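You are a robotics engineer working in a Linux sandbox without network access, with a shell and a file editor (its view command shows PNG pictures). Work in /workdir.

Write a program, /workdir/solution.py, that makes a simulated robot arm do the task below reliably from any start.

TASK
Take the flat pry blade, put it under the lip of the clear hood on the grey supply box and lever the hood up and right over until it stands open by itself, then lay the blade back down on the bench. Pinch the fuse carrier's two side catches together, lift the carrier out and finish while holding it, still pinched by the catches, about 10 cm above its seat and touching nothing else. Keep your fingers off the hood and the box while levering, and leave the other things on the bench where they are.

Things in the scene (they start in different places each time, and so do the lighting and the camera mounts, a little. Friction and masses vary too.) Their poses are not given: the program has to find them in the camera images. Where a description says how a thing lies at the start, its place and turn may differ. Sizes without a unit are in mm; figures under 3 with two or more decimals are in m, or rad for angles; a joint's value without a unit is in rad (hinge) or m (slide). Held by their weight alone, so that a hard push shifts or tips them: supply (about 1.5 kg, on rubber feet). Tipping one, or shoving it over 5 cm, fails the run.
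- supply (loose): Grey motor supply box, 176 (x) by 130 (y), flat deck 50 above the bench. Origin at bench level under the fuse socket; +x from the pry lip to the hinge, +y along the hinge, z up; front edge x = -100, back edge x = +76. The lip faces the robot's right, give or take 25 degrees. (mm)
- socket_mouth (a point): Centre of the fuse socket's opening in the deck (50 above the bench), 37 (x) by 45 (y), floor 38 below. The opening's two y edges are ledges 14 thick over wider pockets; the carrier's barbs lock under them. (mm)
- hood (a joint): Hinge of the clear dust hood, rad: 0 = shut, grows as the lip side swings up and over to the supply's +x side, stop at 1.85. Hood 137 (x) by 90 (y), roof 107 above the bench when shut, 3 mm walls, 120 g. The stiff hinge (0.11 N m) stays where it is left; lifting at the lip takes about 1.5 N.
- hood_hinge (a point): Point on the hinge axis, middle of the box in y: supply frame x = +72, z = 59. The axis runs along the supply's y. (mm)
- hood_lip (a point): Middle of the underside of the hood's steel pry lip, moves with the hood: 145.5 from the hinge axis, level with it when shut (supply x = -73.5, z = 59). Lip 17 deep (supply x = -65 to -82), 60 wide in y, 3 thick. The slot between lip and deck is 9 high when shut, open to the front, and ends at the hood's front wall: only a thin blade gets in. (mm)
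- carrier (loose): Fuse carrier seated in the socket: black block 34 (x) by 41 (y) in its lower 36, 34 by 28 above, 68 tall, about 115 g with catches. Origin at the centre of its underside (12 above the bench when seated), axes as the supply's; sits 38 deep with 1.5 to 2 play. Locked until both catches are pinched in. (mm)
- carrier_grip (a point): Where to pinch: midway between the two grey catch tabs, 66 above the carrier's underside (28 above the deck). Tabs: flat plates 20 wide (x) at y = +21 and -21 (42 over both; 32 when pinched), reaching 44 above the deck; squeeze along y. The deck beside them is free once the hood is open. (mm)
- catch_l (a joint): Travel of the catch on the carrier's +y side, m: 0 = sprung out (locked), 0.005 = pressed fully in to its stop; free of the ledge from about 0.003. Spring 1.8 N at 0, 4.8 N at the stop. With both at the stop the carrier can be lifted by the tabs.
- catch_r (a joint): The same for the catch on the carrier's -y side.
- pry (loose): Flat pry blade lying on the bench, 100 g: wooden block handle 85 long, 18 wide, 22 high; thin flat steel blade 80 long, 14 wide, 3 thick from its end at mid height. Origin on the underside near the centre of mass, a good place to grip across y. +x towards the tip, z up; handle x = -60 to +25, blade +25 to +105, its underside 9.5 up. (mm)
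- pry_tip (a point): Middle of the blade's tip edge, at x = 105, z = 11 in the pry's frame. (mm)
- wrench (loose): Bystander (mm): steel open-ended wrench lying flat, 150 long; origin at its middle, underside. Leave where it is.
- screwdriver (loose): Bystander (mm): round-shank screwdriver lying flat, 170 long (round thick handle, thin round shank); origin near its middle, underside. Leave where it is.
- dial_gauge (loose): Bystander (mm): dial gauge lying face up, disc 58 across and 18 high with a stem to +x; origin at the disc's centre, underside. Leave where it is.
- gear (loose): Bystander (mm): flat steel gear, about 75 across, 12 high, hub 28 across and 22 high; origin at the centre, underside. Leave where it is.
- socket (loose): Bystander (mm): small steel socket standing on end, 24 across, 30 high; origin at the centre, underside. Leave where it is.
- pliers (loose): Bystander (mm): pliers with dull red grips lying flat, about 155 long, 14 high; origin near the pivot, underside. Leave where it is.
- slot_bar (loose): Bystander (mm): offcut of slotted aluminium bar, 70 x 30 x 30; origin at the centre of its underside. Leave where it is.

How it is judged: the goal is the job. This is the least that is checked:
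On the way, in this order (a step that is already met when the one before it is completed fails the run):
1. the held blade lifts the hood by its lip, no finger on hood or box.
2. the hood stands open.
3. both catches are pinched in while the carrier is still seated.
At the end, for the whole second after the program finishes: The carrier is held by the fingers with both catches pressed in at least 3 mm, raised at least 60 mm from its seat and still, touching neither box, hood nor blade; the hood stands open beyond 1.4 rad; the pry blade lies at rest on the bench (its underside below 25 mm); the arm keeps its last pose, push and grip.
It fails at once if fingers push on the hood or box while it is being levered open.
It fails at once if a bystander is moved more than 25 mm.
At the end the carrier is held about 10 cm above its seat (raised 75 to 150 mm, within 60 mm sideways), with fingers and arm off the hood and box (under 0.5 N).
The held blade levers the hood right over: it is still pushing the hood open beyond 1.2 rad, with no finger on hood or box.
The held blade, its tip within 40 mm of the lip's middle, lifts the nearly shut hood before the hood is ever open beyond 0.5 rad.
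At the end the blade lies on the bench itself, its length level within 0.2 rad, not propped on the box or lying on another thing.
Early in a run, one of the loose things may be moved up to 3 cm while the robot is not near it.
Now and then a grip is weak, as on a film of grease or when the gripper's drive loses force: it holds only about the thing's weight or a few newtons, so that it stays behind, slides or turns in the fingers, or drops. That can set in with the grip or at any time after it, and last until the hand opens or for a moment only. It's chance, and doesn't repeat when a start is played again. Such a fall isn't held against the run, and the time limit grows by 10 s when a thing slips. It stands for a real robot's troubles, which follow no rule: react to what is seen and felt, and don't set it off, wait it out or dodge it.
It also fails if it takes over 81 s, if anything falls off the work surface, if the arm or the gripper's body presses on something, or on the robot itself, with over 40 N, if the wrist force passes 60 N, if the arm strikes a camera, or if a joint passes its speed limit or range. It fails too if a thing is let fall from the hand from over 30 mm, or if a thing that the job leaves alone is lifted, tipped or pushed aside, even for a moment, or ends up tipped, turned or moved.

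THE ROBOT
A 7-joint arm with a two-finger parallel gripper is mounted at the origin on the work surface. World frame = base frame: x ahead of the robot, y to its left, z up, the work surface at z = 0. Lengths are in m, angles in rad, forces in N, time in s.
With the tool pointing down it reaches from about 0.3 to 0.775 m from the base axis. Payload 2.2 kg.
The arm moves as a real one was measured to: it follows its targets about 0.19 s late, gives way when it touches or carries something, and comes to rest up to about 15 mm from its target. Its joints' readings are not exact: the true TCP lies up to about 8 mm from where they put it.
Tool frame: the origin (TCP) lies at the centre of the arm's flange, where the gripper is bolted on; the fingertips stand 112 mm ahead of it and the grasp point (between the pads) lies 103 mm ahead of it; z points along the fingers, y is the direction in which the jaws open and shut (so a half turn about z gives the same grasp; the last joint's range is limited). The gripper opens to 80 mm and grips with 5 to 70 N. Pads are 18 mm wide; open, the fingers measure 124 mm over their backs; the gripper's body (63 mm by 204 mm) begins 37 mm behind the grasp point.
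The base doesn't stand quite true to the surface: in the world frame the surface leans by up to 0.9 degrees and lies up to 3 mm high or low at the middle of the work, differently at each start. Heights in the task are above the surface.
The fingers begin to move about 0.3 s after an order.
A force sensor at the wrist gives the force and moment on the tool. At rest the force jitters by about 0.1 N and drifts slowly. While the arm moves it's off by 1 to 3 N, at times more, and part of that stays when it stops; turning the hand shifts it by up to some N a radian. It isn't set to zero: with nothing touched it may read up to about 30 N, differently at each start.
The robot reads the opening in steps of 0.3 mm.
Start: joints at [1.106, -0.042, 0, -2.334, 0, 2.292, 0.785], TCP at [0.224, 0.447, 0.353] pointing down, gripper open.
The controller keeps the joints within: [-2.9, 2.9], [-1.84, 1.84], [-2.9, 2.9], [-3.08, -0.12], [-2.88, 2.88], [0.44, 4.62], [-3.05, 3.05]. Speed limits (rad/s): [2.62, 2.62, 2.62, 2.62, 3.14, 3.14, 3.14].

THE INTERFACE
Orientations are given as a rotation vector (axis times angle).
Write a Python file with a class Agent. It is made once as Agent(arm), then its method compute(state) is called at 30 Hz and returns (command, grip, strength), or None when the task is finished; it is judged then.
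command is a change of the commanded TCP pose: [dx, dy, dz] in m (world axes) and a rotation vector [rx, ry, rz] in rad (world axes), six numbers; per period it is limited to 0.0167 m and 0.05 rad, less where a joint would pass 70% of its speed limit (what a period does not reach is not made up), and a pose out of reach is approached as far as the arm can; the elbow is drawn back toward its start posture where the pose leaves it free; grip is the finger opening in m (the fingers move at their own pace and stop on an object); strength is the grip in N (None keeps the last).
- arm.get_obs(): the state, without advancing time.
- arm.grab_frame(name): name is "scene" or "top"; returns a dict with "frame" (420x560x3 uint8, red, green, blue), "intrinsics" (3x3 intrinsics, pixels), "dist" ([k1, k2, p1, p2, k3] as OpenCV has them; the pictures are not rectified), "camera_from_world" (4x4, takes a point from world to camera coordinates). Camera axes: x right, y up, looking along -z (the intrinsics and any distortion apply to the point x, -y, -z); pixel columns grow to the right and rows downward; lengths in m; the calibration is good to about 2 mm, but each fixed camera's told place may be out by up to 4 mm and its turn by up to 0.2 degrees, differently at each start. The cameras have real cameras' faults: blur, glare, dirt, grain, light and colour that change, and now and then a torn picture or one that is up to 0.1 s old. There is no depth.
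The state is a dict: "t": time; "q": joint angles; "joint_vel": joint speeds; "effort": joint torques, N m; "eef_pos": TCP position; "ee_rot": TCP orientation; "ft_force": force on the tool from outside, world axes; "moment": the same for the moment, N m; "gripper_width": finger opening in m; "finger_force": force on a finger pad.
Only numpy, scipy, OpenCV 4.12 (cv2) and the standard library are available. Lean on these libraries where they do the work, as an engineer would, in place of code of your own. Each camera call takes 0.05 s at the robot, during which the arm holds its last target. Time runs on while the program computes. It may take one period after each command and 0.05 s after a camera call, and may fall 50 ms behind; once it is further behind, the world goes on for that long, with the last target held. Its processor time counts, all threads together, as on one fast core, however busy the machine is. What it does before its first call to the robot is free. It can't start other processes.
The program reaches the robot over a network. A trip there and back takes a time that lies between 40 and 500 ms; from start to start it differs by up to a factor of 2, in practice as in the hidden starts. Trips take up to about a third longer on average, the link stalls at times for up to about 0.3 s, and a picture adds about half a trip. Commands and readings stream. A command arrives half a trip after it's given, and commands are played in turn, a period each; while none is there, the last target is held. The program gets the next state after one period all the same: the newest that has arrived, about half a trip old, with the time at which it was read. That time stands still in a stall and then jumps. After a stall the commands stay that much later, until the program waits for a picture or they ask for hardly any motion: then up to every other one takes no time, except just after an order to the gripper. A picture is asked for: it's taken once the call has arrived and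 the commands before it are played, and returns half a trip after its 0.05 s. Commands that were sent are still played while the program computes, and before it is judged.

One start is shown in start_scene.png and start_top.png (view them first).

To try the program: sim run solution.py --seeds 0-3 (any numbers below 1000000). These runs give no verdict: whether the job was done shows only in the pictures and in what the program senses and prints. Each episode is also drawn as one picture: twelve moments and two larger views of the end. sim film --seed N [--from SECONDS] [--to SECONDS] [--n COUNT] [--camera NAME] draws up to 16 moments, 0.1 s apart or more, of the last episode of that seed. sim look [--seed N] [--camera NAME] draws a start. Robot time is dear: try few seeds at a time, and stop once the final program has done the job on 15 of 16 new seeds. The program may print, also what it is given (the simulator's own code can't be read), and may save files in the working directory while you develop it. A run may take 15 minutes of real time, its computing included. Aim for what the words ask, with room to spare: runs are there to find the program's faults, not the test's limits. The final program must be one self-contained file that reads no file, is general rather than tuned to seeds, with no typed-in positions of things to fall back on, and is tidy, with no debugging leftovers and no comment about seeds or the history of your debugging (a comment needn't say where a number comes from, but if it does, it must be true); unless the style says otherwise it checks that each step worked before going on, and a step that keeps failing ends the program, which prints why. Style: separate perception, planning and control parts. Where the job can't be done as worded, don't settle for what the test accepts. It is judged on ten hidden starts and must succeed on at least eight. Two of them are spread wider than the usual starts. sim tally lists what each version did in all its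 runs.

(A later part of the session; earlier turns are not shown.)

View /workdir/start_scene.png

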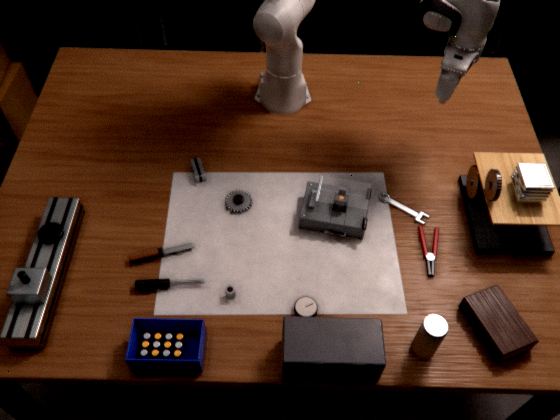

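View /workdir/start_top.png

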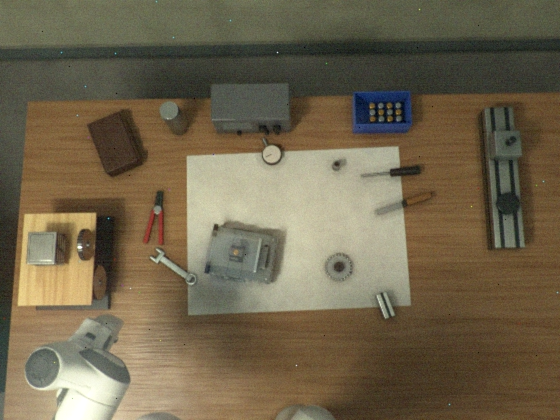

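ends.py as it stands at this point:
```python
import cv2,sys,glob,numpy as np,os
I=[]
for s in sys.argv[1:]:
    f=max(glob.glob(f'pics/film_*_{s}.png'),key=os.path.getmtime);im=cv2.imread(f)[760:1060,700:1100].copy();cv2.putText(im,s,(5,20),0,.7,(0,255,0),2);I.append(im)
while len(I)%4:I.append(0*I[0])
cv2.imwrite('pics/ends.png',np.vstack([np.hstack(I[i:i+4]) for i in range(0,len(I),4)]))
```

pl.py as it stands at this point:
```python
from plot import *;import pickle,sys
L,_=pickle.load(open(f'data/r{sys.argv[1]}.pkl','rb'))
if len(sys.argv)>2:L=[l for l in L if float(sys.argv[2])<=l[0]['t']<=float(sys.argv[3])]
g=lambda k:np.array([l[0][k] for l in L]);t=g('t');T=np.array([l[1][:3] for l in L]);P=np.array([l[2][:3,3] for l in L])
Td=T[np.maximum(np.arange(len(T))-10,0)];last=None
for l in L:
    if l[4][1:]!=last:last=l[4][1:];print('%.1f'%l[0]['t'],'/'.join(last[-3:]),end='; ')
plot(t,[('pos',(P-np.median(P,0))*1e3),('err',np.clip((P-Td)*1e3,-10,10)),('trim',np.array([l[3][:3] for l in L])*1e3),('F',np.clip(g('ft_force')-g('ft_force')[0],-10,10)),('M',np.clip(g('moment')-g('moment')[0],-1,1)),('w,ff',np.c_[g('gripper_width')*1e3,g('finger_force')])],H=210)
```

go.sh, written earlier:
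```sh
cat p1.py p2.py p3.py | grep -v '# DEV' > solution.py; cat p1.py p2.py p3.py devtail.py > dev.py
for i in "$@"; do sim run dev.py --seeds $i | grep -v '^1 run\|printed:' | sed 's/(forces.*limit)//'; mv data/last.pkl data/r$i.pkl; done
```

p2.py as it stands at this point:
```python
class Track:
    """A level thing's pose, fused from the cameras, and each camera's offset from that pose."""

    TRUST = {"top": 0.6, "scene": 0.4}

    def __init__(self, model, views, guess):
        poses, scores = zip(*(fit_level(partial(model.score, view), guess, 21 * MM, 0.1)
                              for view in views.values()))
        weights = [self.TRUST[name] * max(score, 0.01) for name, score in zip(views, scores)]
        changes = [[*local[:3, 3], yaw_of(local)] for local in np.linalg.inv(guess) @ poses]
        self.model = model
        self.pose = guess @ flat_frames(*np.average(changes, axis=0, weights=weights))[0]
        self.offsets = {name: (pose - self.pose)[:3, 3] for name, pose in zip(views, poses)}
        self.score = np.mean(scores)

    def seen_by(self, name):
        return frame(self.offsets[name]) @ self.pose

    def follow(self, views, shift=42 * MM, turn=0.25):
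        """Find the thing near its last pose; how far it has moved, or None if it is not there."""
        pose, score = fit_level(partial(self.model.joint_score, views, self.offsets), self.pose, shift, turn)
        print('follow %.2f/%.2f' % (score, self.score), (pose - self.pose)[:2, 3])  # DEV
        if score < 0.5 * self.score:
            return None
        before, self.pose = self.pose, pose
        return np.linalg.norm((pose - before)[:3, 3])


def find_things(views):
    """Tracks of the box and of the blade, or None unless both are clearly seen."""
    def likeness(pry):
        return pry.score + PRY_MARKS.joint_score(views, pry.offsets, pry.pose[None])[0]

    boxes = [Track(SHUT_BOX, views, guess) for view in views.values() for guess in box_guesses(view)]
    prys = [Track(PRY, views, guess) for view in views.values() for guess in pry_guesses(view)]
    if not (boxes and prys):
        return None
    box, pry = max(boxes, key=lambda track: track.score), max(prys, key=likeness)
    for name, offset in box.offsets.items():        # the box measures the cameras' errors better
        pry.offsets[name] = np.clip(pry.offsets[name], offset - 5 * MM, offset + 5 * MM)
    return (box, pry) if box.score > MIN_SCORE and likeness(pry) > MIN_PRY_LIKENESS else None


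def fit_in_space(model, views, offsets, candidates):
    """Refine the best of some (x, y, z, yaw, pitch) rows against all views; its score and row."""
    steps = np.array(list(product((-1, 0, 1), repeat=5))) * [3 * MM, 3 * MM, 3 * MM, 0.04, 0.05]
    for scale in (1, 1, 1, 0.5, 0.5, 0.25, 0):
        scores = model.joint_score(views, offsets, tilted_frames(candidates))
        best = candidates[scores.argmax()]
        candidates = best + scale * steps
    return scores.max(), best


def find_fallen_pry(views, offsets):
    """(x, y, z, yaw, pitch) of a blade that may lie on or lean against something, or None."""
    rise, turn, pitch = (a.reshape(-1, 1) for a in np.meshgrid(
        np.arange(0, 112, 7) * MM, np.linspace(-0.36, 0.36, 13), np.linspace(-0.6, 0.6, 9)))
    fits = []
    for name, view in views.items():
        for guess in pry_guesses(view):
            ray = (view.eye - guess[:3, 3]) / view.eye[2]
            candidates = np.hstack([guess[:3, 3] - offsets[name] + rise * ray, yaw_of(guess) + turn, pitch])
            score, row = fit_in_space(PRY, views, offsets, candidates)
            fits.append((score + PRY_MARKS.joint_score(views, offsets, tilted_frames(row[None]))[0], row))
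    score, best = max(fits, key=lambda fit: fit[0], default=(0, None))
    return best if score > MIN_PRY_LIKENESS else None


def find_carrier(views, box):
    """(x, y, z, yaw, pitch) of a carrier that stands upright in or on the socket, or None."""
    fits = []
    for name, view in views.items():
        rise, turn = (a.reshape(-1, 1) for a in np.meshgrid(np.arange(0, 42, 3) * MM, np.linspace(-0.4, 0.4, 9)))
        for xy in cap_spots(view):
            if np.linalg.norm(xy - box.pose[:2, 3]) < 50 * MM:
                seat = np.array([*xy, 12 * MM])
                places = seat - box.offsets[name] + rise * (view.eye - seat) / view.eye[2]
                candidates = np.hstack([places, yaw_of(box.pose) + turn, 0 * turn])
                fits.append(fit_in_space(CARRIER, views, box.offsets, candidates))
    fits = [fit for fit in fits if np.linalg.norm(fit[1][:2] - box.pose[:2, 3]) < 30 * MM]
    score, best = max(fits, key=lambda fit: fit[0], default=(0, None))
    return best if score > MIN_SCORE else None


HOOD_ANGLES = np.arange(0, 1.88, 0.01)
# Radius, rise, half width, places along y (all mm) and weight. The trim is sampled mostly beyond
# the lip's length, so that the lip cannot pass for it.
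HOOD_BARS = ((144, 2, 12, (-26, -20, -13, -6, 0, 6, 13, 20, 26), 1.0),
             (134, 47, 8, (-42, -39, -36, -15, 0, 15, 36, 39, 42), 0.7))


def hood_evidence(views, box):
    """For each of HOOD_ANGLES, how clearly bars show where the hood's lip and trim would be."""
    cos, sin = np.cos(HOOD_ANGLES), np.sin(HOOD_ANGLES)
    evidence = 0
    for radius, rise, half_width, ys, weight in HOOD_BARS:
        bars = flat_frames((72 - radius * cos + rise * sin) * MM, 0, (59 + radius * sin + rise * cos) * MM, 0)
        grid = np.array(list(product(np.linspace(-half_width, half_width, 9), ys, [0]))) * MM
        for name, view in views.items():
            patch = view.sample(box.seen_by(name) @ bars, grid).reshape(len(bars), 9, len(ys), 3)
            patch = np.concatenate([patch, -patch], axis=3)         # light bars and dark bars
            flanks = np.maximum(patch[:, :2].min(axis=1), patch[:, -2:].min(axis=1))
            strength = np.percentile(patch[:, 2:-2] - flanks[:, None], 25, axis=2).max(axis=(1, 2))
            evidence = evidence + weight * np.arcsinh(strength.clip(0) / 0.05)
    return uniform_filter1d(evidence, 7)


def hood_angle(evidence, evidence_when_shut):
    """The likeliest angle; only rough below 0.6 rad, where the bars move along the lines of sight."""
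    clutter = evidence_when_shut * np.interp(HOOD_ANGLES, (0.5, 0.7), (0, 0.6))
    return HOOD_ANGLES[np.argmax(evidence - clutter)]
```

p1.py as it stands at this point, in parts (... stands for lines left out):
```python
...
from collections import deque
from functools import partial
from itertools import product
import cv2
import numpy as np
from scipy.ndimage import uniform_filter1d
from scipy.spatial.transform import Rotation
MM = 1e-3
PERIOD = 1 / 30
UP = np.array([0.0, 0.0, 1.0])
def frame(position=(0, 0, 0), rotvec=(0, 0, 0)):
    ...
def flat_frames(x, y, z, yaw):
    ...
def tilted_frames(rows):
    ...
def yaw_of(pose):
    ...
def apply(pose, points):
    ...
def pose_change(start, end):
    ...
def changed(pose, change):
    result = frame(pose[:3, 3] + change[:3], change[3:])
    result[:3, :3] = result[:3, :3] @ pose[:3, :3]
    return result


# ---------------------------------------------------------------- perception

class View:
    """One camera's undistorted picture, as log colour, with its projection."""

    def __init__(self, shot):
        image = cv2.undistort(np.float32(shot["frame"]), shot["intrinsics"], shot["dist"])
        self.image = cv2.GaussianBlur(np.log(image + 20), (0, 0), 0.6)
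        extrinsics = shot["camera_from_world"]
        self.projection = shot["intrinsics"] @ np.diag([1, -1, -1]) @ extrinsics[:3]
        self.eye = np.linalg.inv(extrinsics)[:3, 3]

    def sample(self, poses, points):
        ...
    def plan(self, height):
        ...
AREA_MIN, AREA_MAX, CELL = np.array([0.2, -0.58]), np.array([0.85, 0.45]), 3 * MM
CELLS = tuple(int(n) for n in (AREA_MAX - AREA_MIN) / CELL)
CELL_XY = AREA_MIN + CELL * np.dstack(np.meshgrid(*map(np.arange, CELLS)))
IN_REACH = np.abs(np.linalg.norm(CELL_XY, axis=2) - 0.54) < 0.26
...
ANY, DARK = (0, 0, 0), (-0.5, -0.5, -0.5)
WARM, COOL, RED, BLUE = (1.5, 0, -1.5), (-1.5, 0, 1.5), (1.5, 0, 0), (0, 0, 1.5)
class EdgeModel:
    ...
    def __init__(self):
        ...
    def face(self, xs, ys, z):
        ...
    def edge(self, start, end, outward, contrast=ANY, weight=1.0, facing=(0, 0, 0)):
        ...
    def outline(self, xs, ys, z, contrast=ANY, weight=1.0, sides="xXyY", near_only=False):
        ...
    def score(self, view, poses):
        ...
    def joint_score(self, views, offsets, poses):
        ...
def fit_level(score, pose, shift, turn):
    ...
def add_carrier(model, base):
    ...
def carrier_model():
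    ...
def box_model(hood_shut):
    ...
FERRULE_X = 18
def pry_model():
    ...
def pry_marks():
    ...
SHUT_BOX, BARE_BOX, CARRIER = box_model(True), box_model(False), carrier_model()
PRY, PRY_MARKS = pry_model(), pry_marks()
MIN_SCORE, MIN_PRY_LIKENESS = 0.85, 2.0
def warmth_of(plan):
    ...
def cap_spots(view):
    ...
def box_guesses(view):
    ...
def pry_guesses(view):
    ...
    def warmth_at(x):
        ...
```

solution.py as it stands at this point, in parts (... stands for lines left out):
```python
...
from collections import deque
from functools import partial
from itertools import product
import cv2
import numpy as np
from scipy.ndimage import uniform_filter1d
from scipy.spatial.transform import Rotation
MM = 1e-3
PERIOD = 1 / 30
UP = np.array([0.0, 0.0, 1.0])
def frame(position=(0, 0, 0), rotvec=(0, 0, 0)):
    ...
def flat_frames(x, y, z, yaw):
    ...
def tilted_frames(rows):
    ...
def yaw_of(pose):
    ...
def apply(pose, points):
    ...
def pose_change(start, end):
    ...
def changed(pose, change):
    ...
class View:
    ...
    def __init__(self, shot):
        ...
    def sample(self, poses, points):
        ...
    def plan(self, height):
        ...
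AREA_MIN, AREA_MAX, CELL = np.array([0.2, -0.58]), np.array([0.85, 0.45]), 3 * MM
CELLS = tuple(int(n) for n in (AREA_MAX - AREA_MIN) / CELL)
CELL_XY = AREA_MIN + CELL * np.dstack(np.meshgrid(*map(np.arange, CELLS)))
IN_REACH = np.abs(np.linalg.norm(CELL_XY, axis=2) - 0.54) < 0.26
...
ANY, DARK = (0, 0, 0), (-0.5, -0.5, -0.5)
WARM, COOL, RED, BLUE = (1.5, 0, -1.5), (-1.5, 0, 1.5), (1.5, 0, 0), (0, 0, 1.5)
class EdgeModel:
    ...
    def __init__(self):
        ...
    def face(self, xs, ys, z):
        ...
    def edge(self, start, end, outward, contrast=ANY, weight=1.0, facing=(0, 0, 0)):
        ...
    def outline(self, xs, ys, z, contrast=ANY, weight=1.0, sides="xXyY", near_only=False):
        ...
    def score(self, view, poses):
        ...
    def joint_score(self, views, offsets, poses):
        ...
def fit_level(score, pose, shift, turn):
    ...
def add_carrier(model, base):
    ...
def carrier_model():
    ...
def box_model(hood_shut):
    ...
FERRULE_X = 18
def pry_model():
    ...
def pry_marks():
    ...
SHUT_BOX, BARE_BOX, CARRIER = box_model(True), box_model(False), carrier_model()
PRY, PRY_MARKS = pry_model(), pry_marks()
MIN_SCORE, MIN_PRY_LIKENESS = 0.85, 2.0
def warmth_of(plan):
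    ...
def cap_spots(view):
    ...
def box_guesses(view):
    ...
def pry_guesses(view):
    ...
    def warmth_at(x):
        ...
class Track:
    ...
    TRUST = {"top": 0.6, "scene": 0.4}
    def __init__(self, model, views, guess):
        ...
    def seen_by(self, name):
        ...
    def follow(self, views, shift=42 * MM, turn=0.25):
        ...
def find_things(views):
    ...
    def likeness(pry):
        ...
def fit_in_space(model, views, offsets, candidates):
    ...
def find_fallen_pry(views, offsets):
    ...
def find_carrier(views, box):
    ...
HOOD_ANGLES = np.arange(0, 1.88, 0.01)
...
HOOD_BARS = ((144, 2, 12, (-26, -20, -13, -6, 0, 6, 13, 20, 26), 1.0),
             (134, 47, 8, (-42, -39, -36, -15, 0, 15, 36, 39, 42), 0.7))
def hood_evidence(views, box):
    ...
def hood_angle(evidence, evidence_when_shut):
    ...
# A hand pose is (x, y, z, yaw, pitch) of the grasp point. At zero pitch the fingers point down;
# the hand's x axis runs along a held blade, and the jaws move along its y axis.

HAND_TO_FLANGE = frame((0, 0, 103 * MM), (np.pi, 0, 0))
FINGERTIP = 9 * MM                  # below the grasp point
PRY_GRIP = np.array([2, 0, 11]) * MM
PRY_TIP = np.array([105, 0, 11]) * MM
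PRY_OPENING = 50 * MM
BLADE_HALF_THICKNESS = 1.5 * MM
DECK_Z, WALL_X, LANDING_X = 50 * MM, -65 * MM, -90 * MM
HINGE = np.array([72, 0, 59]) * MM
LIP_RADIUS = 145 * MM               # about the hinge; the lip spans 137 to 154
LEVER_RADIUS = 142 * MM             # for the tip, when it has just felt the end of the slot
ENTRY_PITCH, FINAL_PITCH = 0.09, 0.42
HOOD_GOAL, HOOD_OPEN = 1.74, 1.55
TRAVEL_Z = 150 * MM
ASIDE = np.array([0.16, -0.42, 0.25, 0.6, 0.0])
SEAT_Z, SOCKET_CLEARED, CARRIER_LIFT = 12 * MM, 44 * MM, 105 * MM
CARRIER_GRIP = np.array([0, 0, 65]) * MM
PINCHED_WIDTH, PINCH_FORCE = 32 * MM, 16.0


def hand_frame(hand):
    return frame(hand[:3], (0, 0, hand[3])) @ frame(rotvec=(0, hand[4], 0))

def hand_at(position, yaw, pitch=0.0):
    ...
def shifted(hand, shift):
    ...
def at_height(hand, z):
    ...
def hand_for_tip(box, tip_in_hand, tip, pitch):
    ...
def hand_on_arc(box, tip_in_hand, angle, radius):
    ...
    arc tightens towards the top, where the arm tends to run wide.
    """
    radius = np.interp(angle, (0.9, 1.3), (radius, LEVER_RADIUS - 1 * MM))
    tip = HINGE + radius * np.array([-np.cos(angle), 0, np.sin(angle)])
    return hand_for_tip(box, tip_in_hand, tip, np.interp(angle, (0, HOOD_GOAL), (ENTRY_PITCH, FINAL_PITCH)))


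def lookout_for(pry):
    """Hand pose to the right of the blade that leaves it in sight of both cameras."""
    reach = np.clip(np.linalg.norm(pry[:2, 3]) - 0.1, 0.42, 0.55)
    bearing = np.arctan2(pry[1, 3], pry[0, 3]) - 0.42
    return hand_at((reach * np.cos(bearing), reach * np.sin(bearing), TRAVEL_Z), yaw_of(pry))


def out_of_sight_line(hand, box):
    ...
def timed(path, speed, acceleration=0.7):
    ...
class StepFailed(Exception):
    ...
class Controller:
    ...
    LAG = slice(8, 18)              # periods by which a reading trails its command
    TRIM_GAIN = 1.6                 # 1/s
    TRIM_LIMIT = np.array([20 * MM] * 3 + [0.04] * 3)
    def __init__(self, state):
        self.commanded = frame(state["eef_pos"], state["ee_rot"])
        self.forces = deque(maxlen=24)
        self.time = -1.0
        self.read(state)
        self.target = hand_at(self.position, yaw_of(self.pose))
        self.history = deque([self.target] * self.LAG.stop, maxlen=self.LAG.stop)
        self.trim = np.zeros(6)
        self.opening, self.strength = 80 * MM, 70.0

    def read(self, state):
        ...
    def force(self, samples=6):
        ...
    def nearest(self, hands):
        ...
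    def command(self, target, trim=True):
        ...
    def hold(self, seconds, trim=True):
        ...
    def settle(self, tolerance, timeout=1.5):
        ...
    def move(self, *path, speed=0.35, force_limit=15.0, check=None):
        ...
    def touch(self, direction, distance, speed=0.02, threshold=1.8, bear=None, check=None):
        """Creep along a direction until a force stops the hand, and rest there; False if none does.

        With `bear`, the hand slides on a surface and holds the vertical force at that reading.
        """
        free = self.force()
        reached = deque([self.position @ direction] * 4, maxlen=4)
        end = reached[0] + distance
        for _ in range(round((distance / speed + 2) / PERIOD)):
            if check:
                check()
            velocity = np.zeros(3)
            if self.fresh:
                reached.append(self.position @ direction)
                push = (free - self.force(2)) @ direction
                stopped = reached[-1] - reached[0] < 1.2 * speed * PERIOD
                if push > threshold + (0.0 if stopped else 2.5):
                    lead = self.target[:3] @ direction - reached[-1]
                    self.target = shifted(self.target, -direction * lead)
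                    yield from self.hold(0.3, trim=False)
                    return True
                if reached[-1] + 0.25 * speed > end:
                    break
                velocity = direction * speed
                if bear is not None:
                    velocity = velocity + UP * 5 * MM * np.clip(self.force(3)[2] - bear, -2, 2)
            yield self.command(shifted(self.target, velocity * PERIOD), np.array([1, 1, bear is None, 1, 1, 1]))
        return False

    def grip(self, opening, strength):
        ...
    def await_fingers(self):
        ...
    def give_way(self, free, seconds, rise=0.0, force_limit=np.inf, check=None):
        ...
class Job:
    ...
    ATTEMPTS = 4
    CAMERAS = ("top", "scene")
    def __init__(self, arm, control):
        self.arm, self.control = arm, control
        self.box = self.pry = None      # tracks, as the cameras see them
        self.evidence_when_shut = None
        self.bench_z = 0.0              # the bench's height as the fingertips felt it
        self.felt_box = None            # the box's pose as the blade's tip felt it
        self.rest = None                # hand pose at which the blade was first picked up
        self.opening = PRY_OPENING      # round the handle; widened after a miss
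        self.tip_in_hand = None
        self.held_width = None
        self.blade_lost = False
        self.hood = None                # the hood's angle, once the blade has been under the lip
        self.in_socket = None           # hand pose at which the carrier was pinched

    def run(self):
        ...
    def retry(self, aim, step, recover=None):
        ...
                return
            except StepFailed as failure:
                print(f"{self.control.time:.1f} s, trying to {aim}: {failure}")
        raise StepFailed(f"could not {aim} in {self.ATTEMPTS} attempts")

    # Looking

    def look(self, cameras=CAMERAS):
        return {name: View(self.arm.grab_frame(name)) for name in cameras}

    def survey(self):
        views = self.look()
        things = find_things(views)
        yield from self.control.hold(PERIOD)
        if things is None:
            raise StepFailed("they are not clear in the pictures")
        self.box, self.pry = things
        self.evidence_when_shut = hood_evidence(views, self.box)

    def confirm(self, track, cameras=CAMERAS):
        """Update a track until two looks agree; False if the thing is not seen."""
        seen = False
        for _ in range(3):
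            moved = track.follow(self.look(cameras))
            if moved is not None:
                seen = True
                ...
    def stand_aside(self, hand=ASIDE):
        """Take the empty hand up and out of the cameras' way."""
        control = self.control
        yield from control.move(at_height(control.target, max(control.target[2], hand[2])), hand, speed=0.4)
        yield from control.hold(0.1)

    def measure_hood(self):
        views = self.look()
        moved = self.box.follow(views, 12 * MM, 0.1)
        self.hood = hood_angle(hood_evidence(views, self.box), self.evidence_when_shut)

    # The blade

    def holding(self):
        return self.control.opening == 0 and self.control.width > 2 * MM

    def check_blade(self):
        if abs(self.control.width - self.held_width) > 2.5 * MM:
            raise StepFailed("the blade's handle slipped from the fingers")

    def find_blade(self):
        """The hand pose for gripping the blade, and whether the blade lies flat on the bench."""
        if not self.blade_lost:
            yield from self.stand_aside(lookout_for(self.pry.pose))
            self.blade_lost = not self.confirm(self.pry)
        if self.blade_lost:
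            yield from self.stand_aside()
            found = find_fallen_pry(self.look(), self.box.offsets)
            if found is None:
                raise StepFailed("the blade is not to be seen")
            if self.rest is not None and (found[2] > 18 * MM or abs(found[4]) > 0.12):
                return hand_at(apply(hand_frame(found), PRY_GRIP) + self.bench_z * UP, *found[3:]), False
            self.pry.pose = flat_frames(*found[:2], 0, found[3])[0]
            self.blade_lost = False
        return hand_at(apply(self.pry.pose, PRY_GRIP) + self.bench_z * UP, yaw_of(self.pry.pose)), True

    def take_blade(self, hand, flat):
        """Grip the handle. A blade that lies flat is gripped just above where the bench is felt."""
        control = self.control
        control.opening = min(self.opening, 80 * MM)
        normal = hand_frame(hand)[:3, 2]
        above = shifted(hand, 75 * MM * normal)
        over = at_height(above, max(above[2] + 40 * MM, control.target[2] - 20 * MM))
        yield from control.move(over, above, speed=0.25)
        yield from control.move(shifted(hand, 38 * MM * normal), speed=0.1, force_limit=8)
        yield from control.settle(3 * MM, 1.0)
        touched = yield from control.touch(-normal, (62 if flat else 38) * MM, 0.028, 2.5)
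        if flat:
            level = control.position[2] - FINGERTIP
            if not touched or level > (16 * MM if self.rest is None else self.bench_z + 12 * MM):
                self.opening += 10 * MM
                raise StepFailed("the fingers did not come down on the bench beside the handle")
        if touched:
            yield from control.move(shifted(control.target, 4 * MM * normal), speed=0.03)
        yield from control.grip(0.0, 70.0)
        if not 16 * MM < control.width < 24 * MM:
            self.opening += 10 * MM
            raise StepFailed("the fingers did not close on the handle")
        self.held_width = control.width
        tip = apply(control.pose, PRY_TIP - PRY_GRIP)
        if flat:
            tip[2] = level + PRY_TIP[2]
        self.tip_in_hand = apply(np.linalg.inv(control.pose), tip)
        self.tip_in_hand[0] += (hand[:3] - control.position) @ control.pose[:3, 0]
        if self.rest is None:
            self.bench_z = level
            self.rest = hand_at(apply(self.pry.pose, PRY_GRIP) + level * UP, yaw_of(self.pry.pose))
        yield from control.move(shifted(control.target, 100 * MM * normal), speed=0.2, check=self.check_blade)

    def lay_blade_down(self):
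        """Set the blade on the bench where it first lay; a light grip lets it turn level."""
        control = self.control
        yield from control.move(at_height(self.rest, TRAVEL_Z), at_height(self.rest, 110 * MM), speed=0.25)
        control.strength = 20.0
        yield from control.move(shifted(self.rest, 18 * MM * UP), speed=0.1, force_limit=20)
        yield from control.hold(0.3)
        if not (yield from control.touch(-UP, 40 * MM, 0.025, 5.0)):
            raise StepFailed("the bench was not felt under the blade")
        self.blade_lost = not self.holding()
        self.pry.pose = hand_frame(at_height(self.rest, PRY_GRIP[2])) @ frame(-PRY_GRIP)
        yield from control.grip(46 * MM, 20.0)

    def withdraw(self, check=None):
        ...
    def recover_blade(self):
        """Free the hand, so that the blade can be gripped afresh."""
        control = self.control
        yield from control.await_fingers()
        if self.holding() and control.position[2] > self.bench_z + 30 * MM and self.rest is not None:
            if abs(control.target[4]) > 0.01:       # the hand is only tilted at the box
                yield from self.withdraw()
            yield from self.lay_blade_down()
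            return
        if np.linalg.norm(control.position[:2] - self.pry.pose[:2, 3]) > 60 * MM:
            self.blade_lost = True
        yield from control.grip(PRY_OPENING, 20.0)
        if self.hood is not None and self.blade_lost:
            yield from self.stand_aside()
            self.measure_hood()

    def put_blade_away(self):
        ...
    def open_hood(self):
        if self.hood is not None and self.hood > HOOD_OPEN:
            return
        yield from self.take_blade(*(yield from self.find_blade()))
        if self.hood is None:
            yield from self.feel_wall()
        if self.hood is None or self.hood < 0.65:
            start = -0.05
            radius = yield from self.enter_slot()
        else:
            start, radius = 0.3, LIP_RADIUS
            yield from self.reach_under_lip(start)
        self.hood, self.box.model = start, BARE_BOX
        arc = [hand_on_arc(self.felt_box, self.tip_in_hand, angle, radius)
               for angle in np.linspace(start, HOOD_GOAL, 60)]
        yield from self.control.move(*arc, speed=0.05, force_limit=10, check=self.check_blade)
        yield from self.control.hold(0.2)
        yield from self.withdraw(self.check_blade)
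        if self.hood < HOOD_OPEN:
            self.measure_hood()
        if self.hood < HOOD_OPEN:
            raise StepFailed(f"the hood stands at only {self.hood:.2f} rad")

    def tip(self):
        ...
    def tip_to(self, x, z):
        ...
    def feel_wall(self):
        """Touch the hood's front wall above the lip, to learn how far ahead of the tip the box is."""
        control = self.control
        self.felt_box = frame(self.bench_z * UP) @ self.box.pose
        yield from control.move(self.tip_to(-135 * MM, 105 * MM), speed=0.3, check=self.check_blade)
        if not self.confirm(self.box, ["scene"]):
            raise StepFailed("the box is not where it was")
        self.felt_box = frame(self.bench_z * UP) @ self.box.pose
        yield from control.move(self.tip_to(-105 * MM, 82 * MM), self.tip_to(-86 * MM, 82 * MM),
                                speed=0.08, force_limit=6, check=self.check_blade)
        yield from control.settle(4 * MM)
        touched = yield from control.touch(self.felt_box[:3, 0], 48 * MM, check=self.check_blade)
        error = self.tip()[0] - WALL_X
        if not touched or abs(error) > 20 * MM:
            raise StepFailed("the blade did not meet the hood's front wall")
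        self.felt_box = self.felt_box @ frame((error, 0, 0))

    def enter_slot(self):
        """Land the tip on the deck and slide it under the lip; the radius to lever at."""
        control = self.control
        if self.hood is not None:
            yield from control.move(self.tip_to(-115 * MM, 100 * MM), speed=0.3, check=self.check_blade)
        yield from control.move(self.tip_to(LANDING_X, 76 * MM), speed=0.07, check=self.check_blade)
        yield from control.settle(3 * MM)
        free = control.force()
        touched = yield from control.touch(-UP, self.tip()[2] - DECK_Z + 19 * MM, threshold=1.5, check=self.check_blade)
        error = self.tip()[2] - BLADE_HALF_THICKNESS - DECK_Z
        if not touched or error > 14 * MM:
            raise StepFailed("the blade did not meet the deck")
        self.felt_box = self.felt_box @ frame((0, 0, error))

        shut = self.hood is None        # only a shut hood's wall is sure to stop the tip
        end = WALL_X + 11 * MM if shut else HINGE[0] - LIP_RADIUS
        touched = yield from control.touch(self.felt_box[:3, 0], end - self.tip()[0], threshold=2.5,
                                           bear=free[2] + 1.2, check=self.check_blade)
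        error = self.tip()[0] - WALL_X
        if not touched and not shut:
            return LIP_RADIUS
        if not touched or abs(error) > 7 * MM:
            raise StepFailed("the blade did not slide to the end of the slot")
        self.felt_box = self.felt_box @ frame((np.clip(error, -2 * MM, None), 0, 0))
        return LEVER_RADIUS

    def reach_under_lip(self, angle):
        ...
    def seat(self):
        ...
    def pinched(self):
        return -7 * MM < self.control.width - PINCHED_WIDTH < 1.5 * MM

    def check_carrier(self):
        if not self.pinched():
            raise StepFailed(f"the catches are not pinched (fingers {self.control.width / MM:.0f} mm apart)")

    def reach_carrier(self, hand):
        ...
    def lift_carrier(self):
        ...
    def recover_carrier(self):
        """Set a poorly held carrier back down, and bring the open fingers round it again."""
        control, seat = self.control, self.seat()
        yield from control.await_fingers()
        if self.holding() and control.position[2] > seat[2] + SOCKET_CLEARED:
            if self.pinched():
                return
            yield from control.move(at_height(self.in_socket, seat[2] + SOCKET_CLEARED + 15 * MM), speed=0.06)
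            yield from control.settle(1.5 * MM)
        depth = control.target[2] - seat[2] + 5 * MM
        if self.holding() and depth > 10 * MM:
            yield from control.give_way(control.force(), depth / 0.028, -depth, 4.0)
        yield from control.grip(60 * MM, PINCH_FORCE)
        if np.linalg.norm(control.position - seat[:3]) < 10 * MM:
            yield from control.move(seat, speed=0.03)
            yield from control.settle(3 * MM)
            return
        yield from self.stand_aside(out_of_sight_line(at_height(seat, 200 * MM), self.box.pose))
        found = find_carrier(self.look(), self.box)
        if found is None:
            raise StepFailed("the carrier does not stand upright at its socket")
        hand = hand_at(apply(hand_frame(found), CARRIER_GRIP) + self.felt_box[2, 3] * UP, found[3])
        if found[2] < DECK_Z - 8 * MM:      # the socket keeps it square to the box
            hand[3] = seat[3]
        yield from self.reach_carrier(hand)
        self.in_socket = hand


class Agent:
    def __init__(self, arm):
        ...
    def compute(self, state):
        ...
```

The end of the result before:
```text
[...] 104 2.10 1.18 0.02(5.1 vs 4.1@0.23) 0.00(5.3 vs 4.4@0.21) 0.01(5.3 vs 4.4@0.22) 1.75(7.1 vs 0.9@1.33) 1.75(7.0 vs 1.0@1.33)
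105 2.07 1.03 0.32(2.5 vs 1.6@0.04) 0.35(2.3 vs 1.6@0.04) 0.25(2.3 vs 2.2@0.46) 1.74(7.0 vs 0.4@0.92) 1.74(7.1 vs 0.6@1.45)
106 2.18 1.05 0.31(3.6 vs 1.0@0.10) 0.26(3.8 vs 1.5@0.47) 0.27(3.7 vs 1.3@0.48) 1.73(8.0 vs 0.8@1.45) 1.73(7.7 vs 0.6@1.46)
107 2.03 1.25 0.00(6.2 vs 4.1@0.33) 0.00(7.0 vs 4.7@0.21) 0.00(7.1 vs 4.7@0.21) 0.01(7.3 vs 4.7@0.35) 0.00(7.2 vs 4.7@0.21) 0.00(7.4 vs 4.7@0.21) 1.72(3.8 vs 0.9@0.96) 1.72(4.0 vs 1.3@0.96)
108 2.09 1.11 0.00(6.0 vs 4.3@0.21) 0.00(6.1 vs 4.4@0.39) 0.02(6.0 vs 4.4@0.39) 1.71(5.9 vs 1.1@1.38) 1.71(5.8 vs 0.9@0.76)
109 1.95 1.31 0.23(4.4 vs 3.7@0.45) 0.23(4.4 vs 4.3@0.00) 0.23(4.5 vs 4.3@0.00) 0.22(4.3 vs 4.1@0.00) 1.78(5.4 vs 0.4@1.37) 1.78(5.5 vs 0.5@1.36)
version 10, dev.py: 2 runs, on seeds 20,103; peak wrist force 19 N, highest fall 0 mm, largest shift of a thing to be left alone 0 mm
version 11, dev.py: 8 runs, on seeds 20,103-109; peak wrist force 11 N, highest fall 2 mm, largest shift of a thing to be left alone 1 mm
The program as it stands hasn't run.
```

```bash
cd /workdir; python3 ends.py 103 20 104 105 106 107 108 109; python3 pl.py 107 0 40 >/dev/null; python3 - <<'E'
import pickle,numpy as np
for n in (107,109):
    L,P=pickle.load(open(f'data/r{n}.pkl','rb'));print([round(p[0]['t'],1) for p in P][:9],min(l[2][2,3] for l in L if 19<l[0]['t']<23.5))
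E
```

View /workdir/pics/ends.png

View /workdir/pics/z.png

```text
[0.1, 0.3, 4.4, 4.6, 4.9, 5.1, 5.4, 5.6, 13.9] 0.0375023777327282
[0.3, 0.5, 4.6, 4.8, 13.8, 30.0, 30.2, 30.6, 30.8] 0.04771967059812386
```

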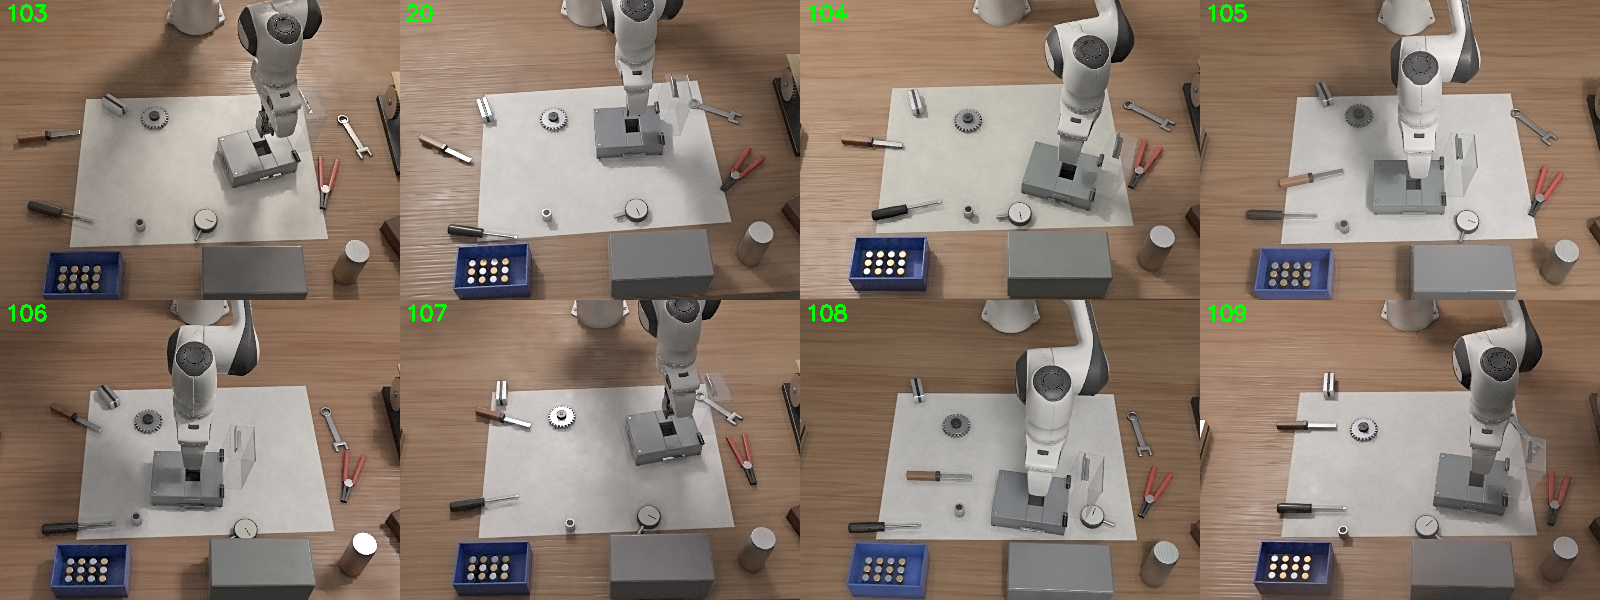

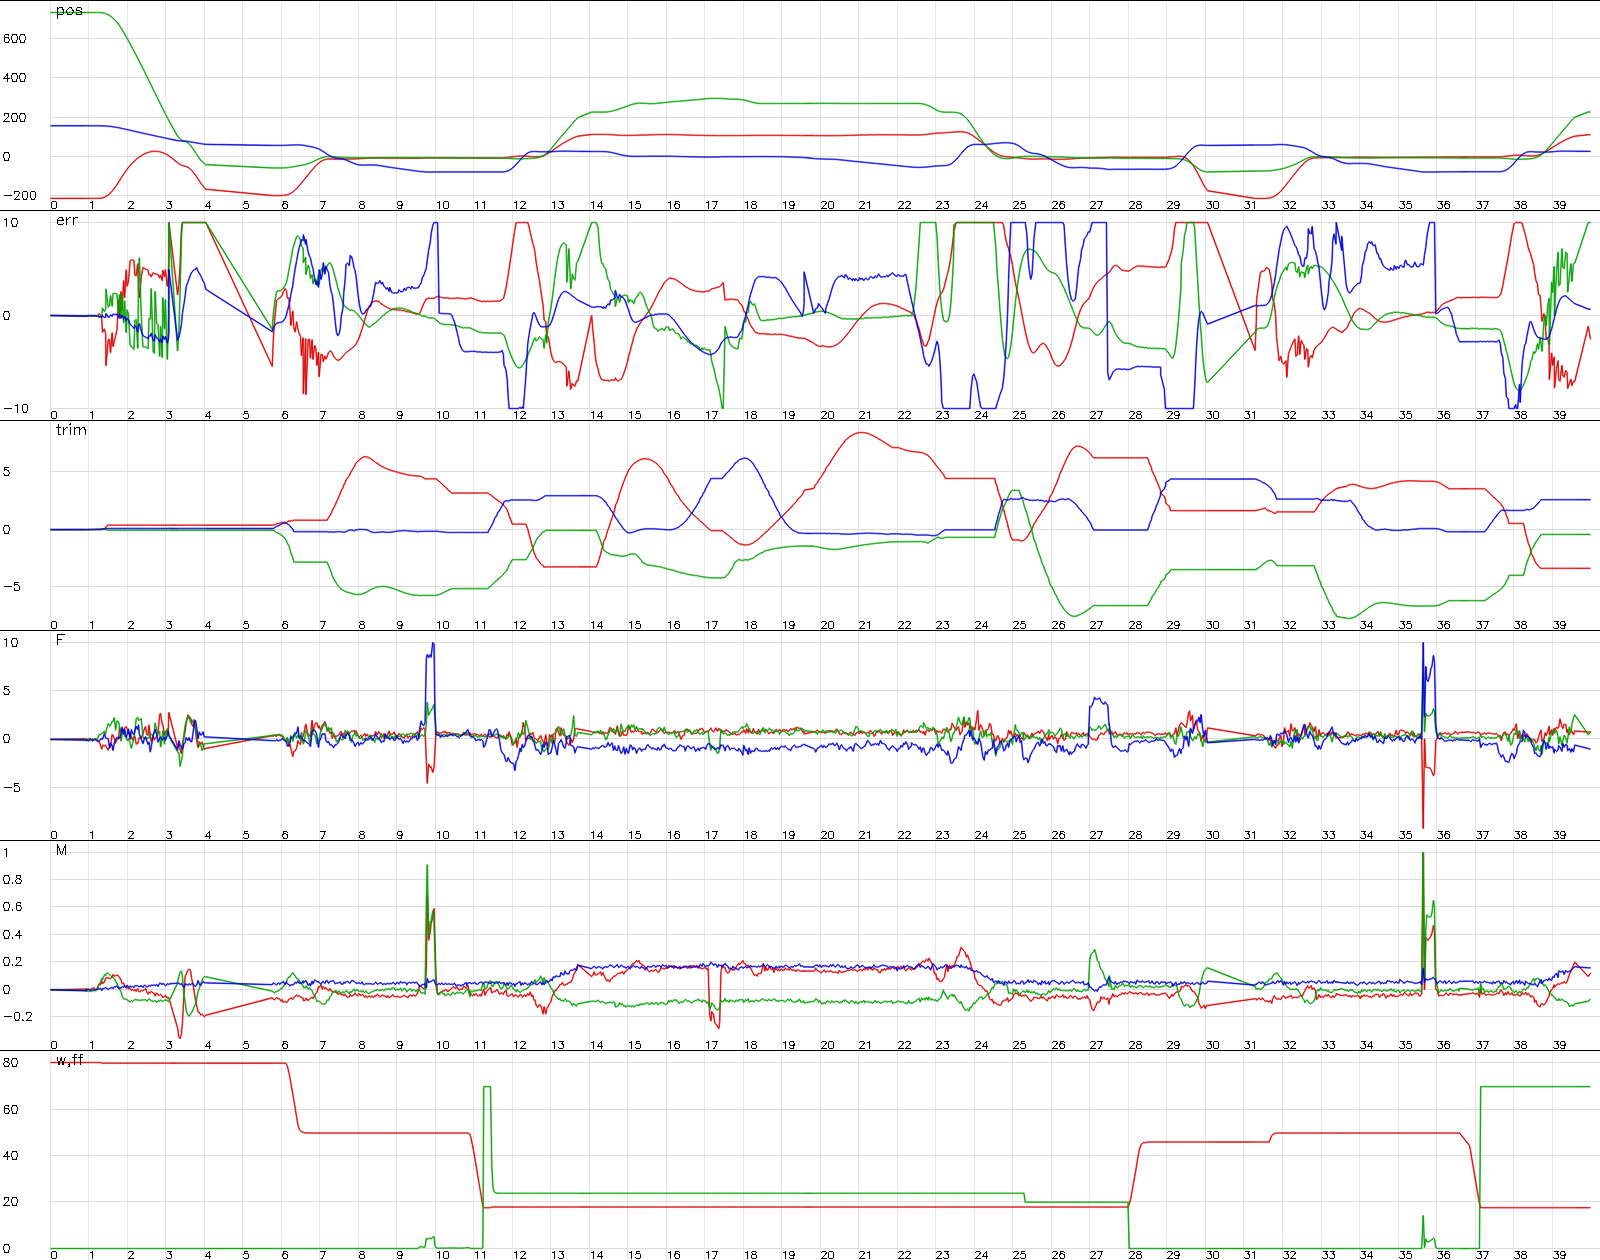

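```bash
cd /workdir; python3 - <<'E'
def rep(a,b):
    global s
    assert a in s,a
    s=s.replace(a,b)
s=open('p2.py').read()
rep("        self.score = np.mean(scores)\n","        self.scores = dict(zip(views, scores))\n        self.score = np.mean(scores)\n")
rep("if score < 0.5 * self.score:","if score < max(0.55 * np.mean([self.scores[name] for name in views]), 0.45):")
open('p2.py','w').write(s)
s=open('p1.py').read()
rep('''    """One camera's undistorted picture, as log colour, with its projection."""

    def __init__(self, shot):
        image = cv2.undistort(np.float32(shot["frame"]), shot["intrinsics"], shot["dist"])''','''    """One camera's picture (the median of its shots), undistorted and as log colour."""

    def __init__(self, shot, *more_shots):
        image = np.median([s["frame"] for s in (shot, *more_shots)], axis=0) if more_shots else shot["frame"]
        image = cv2.undistort(np.float32(image), shot["intrinsics"], shot["dist"])''')
open('p1.py','w').write(s)
s=open('p3.py').read()
rep('''cameras=CAMERAS):
        return {name: View(self.arm.grab_frame(name)) for name in cameras}''','''cameras=CAMERAS, shots=1):
        rounds = [[self.arm.grab_frame(name) for name in cameras] for _ in range(shots)]
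        return {name: View(*frames) for name, frames in zip(cameras, zip(*rounds))}''')
rep("        views = self.look()\n        things","        views = self.look(shots=3)\n        things")
rep("PRY_OPENING = 50 * MM","PRY_OPENING, PRY_FORCE, LIGHT_FORCE = 40 * MM, 70.0, 20.0")
rep("control.grip(0.0, 70.0)","control.grip(0.0, PRY_FORCE)");rep("80 * MM, 70.0","80 * MM, LIGHT_FORCE")
rep("control.strength = 20.0","control.strength = LIGHT_FORCE");rep("control.grip(46 * MM, 20.0)","control.grip(PRY_OPENING - 4 * MM, LIGHT_FORCE)");rep("PRY_OPENING, 20.0","PRY_OPENING, LIGHT_FORCE")
s=s.replace("self.opening += 10 * MM","self.opening += 8 * MM")
# touch: stop where it ends
a=s.index("        for _ in range(round((distance / speed + 2)");b=s.index("    def grip(")
s=s[:a]+'''        touched = False
        for _ in range(round((distance / speed + 2) / PERIOD)):
            if check:
                check()
            velocity = np.zeros(3)
            if self.fresh:
                reached.append(self.position @ direction)
                stopped = reached[-1] - reached[0] < 1.2 * speed * PERIOD
                touched = (free - self.force(2)) @ direction > threshold + (0.0 if stopped else 2.5)
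                if touched or reached[-1] > end:
                    break
                velocity = direction * speed
                if bear is not None:
                    velocity = velocity + UP * 5 * MM * np.clip(self.force(3)[2] - bear, -2, 2)
            yield self.command(shifted(self.target, velocity * PERIOD), np.array([1, 1, bear is None, 1, 1, 1]))
        self.target = shifted(self.target, direction * (reached[-1] - self.target[:3] @ direction))
        yield from self.hold(0.3, trim=False)
        return touched

'''+s[b:]
rep("self.tip()[2] - DECK_Z + 19 * MM, threshold=1.5, check=self.check_blade)","self.tip()[2] - DECK_Z + 7 * MM, threshold=1.5,\n                                           check=self.check_blade)")
rep('''        if not touched or error > 14 * MM:
''','''        if not touched or error > 14 * MM:
            self.box_z -= 0.0 if touched else 3 * MM
''')
s=s.replace("frame(self.bench_z * UP) @ self.box.pose","frame(self.box_z * UP) @ self.box.pose")
rep("            self.bench_z = level\n","            self.bench_z, self.box_z = level, 0.6 * level\n")
rep("        self.felt_box = None  ","        self.box_z = 0.0                # and its likely height at the box, nearer the middle\n        self.felt_box = None  ")
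rep("(62 if flat else 38)","(56 if flat else 35)")
rep("HINGE[0] - LIP_RADIUS\n","HINGE[0] - LIP_RADIUS - 2 * MM\n");rep("WALL_X + 11 * MM","WALL_X + 7 * MM");rep("48 * MM, check","42 * MM, check")
rep('''    def check_blade(self):
        if abs(self.control.width - self.held_width) > 2.5 * MM:
            raise StepFailed("the blade's handle slipped from the fingers")
''','''    def check_handle(self):
        if abs(self.control.width - self.held_width) > 2.5 * MM:
            raise StepFailed("the blade's handle slipped from the fingers")

    def check_blade(self):
        """The blade must be held firmly enough to lever with."""
        self.check_handle()
        if self.control.finger_force < 0.6 * PRY_FORCE:
            raise StepFailed(f"the grip on the blade is weak ({self.control.finger_force:.0f} N)")
''')
rep("self.withdraw(self.check_blade)","self.withdraw(self.check_handle)")
rep('''            yield from self.stand_aside(lookout_for(self.pry.pose))
            self.blade_lost = not self.confirm(self.pry)
''','''            lookouts = [(close_lookout(self.pry.pose), ["scene"]), (side_lookout(self.pry.pose), self.CAMERAS)]
            missed = self.opening > PRY_OPENING
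            for hand, cameras in lookouts[missed:]:
                yield from self.stand_aside(hand)
                if self.confirm(self.pry, cameras):
                    break
            else:
                self.blade_lost = True
''')
rep('''def lookout_for(pry):''','''def close_lookout(pry):
    """Hand pose just above the blade that leaves it in sight of the scene camera."""
    return hand_at(pry[:3, 3] + (-50 * MM, 0, 135 * MM), yaw_of(pry))


def side_lookout(pry):''')
rep('''        yield from control.move(at_height(control.target, max(control.target[2], hand[2])), hand, speed=0.4)''','''        height = max(control.target[2], hand[2])
        yield from control.move(at_height(control.target, height), at_height(hand, max(height - 70 * MM, hand[2])),
                                hand, speed=0.4)''')
rep('''        views = self.look()
        moved = self.box.follow(views, 12 * MM, 0.1)
''','''        for _ in range(2):
            views = self.look()
            moved = self.box.follow(views, 21 * MM, 0.15)
            if moved is not None and moved < 3 * MM:
                break
''')
rep('''        return -7 * MM < self.control.width - PINCHED_WIDTH < 1.5 * MM''','''        firm = self.control.finger_force > 0.6 * PINCH_FORCE
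        return firm and -7 * MM < self.control.width - PINCHED_WIDTH < 1.5 * MM''')
rep('''f"the catches are not pinched (fingers {self.control.width / MM:.0f} mm apart)")''','''f"the catches are not firmly pinched ({self.control.width / MM:.0f} mm, "
                             f"{self.control.finger_force:.0f} N)")''')
rep('''        yield from control.grip(60 * MM, PINCH_FORCE)
        if np.linalg.norm(control.position - seat[:3]) < 10 * MM:
            yield from control.move(seat, speed=0.03)
            yield from control.settle(3 * MM)
            return
''','''        between_fingers = self.holding()
        print('set down', control.position - seat[:3], between_fingers)  # DEV
        yield from control.grip(52 * MM, PINCH_FORCE)
        if between_fingers:
            lower = max(min(control.position[2], seat[2] + ON_BARBS), seat[2])
            yield from control.move(at_height(self.in_socket, lower), speed=0.04, force_limit=6)
            yield from control.settle(3 * MM)
            return
''')
rep("CARRIER_GRIP = ","ON_BARBS = 22 * MM                  # how high a loose carrier stands with its barbs on the ledges\nCARRIER_GRIP = ")
open('p3.py','w').write(s)
E
sh go.sh; cat > t7.py <<'E'
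from solution import *;import pickle,copy
np.set_printoptions(precision=1,suppress=True,linewidth=220)
for n in (103,20,104,105,106,107,108,109,0,5,11,13,14,18,3,19,9,100,101,102):
    P=pickle.load(open(f'data/r{n}.pkl','rb'))[1];b,p=find_things({'top':View(P[0][2]),'scene':View(P[1][2])})
    E=[x for x in P if 2<x[0]['t']<6];V={x[1]:View(x[2]) for x in E};q=copy.copy(p);r=q.follow({'scene':V['scene']});p.follow(V)
    print(n,r is not None,'%.2f'%(PRY.score(V['scene'],q.seen_by('scene')[None])[0]/p.scores['scene']),(q.pose-p.pose)[:2,3]*1e3 if len(V)>1 else '')
E
python3 t7.py
echo "[dict(when=\"'feel_wall' in names\",str=25),dict(when=\"'lift_carrier' in names and z>.16 and names[-1]=='move'\",str=6)]" > faults.txt; sh go.sh 107
echo "[dict(when=\"names[-2:]==['open_hood','move'] and z>.085\",str=25),dict(when=\"'lift_carrier' in names\",str=5)]" > faults.txt; sh go.sh 103; sim tally | tail -2
```

```text
103 True 0.83 [-0.5 -0.4]
20 True 0.96 [0.4 0.1]
104 True 1.04 [1.  1.4]
105 True 1.10 [ 0.4 -0.4]
106 True 1.14 [-0.4 -1.1]
107 True 0.81 [-0.4  0.4]
108 True 0.96 [1.2 0.7]
109 True 0.88 [-0.4  0. ]
0 True 0.85 
5 True 0.86 
11 True 0.63 
13 True 0.66 
14 True 0.91 
18 False -0.99 
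3 True 0.82 
19 True 0.64 
9 True 0.99 
100 True 0.90 
101 True 0.68 
102 True 0.65 
seed 107: ran (79.92 s, 1.26 s of it while the program computed)
  peaks : {'wrist_N': 13.41, 'joint_speed': 0.3}
    follow 1.13/1.23 [-0.0004 -0.0014]
    bench 0.005008866324913909 [ 0.1037 -0.      0.002 ] 0.017641 69.8924732208252 10.0583
    INJECT {'when': "'feel_wall' in names", 'str': 25, 't0': 10.9}
    11.0 s, trying to open the hood: the grip on the blade is weak (25 N)
    down [ 0.0036 -0.0022 -0.0023] 14.9
    follow 1.07/1.23 [0.0037 0.    ]
    bench 0.005008866324913909 [ 0.1032 -0.      0.0008] 0.017641 69.97796058654785 22.6083
    22.7 s, trying to open the hood: the grip on the blade is weak (27 N)
    follow 1.26/1.23 [ 0.0016 -0.0007]
    bench 0.005008866324913909 [ 0.1031 -0.      0.0008] 0.017641 69.98233437538147 31.175
    31.3 s, trying to open the hood: the grip on the blade is weak (28 N)
    follow 1.14/1.23 [ 0.0013 -0.0014]
    bench 0.005008866324913909 [ 0.1035 -0.      0.0002] 0.017641 69.98725533485413 40.05
    follow 2.09/2.07 [0.     0.0007]
    wall [-0.0625 -0.002   0.0779] 46.0417
    deck [-0.0902 -0.002   0.0508] 50.0083
    slot [-0.0648 -0.0012  0.0523] 52.2417
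    follow 2.00/2.07 [ 0.0018 -0.002 ]
    hood 1.74 0.0026436196776390055
    down [ 0.002 -0.001 -0.   ] 65.7667
    follow 1.15/1.23 [ 0.0007 -0.0007]
    pinch 0.029302 15.973857343196869 [ 0.0016  0.0014 -0.0003] 74.575
    end 0.029302 15.946147441864014 [-0.0022 -0.0005  0.1037]
    Done after 78.5 s: hood at 1.74 rad, blade down, carrier held.
seed 107 drawn, picture: /workdir/pics/film_57_107.png
seed 103: ran (81.66 s, 1.11 s of it while the program computed)
  peaks : {'wrist_N': 9.88, 'joint_speed': 0.33}
    follow 0.93/1.49 [-0.0183 -0.0127]
    follow 0.89/1.49 [0.0018 0.0004]
    bench 0.0007817809378445686 [ 0.1049 -0.      0.0013] 0.017641 68.321437365708 10.8333
    follow 1.75/1.69 [ 0.0016 -0.0056]
    follow 1.74/1.69 [0. 0.]
    wall [-0.0532  0.      0.0817] 17.875
    deck [-0.0897 -0.0005  0.0502] 21.8417
    slot [-0.0645 -0.0006  0.0537] 24.1417
    INJECT {'when': "names[-2:]==['open_hood','move'] and z>.085", 'str': 25, 't0': 25.5333}
    25.7 s, trying to open the hood: the grip on the blade is weak (25 N)
    follow 1.67/1.69 [-0.0016  0.004 ]
    follow 1.67/1.69 [-0.0007 -0.0004]
    hood 0.3 0.0008217549817312064
    down [ 0.0028 -0.0007  0.0063] 32.5167
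    follow 0.91/1.49 [0.002  0.0007]
    bench 0.0007817809378445686 [ 0.1053 -0.      0.0011] 0.017641 69.50552344322205 40.6417
    deck [-0.0905 -0.0018  0.0524] 47.0
    slot [-0.0682 -0.0026  0.0523] 48.9167
    follow 1.72/1.69 [-0.0004 -0.0004]
    hood 1.74 0.0005197234841720827
    down [ 0.0029 -0.0026 -0.0022] 63.0833
    follow 0.96/1.49 [0.002  0.0007]
    INJECT {'when': "'lift_carrier' in names", 'str': 5, 't0': 70.7583}
    pinch 0.032292 4.796798098250292 [-0.0004  0.0013 -0.0019] 72.6
    72.6 s, trying to lift the carrier: the catches are not firmly pinched (32 mm, 5 N)
    set down [-0.0004  0.0013 -0.0019] True
    pinch 0.029601 15.785943567752838 [ 0.0005  0.0024 -0.0016] 76.2833
    end 0.029601 15.79336792230606 [-0.001   0.0016  0.1006]
    Done after 80.2 s: hood at 1.74 rad, blade down, carrier held.
seed 103 drawn, picture: /workdir/pics/film_58_103.png
version 12, dev.py: 2 runs, on seeds 103,107; peak wrist force 13 N, highest fall 0 mm, largest shift of a thing to be left alone 0 mm
The program as it stands hasn't run.
```

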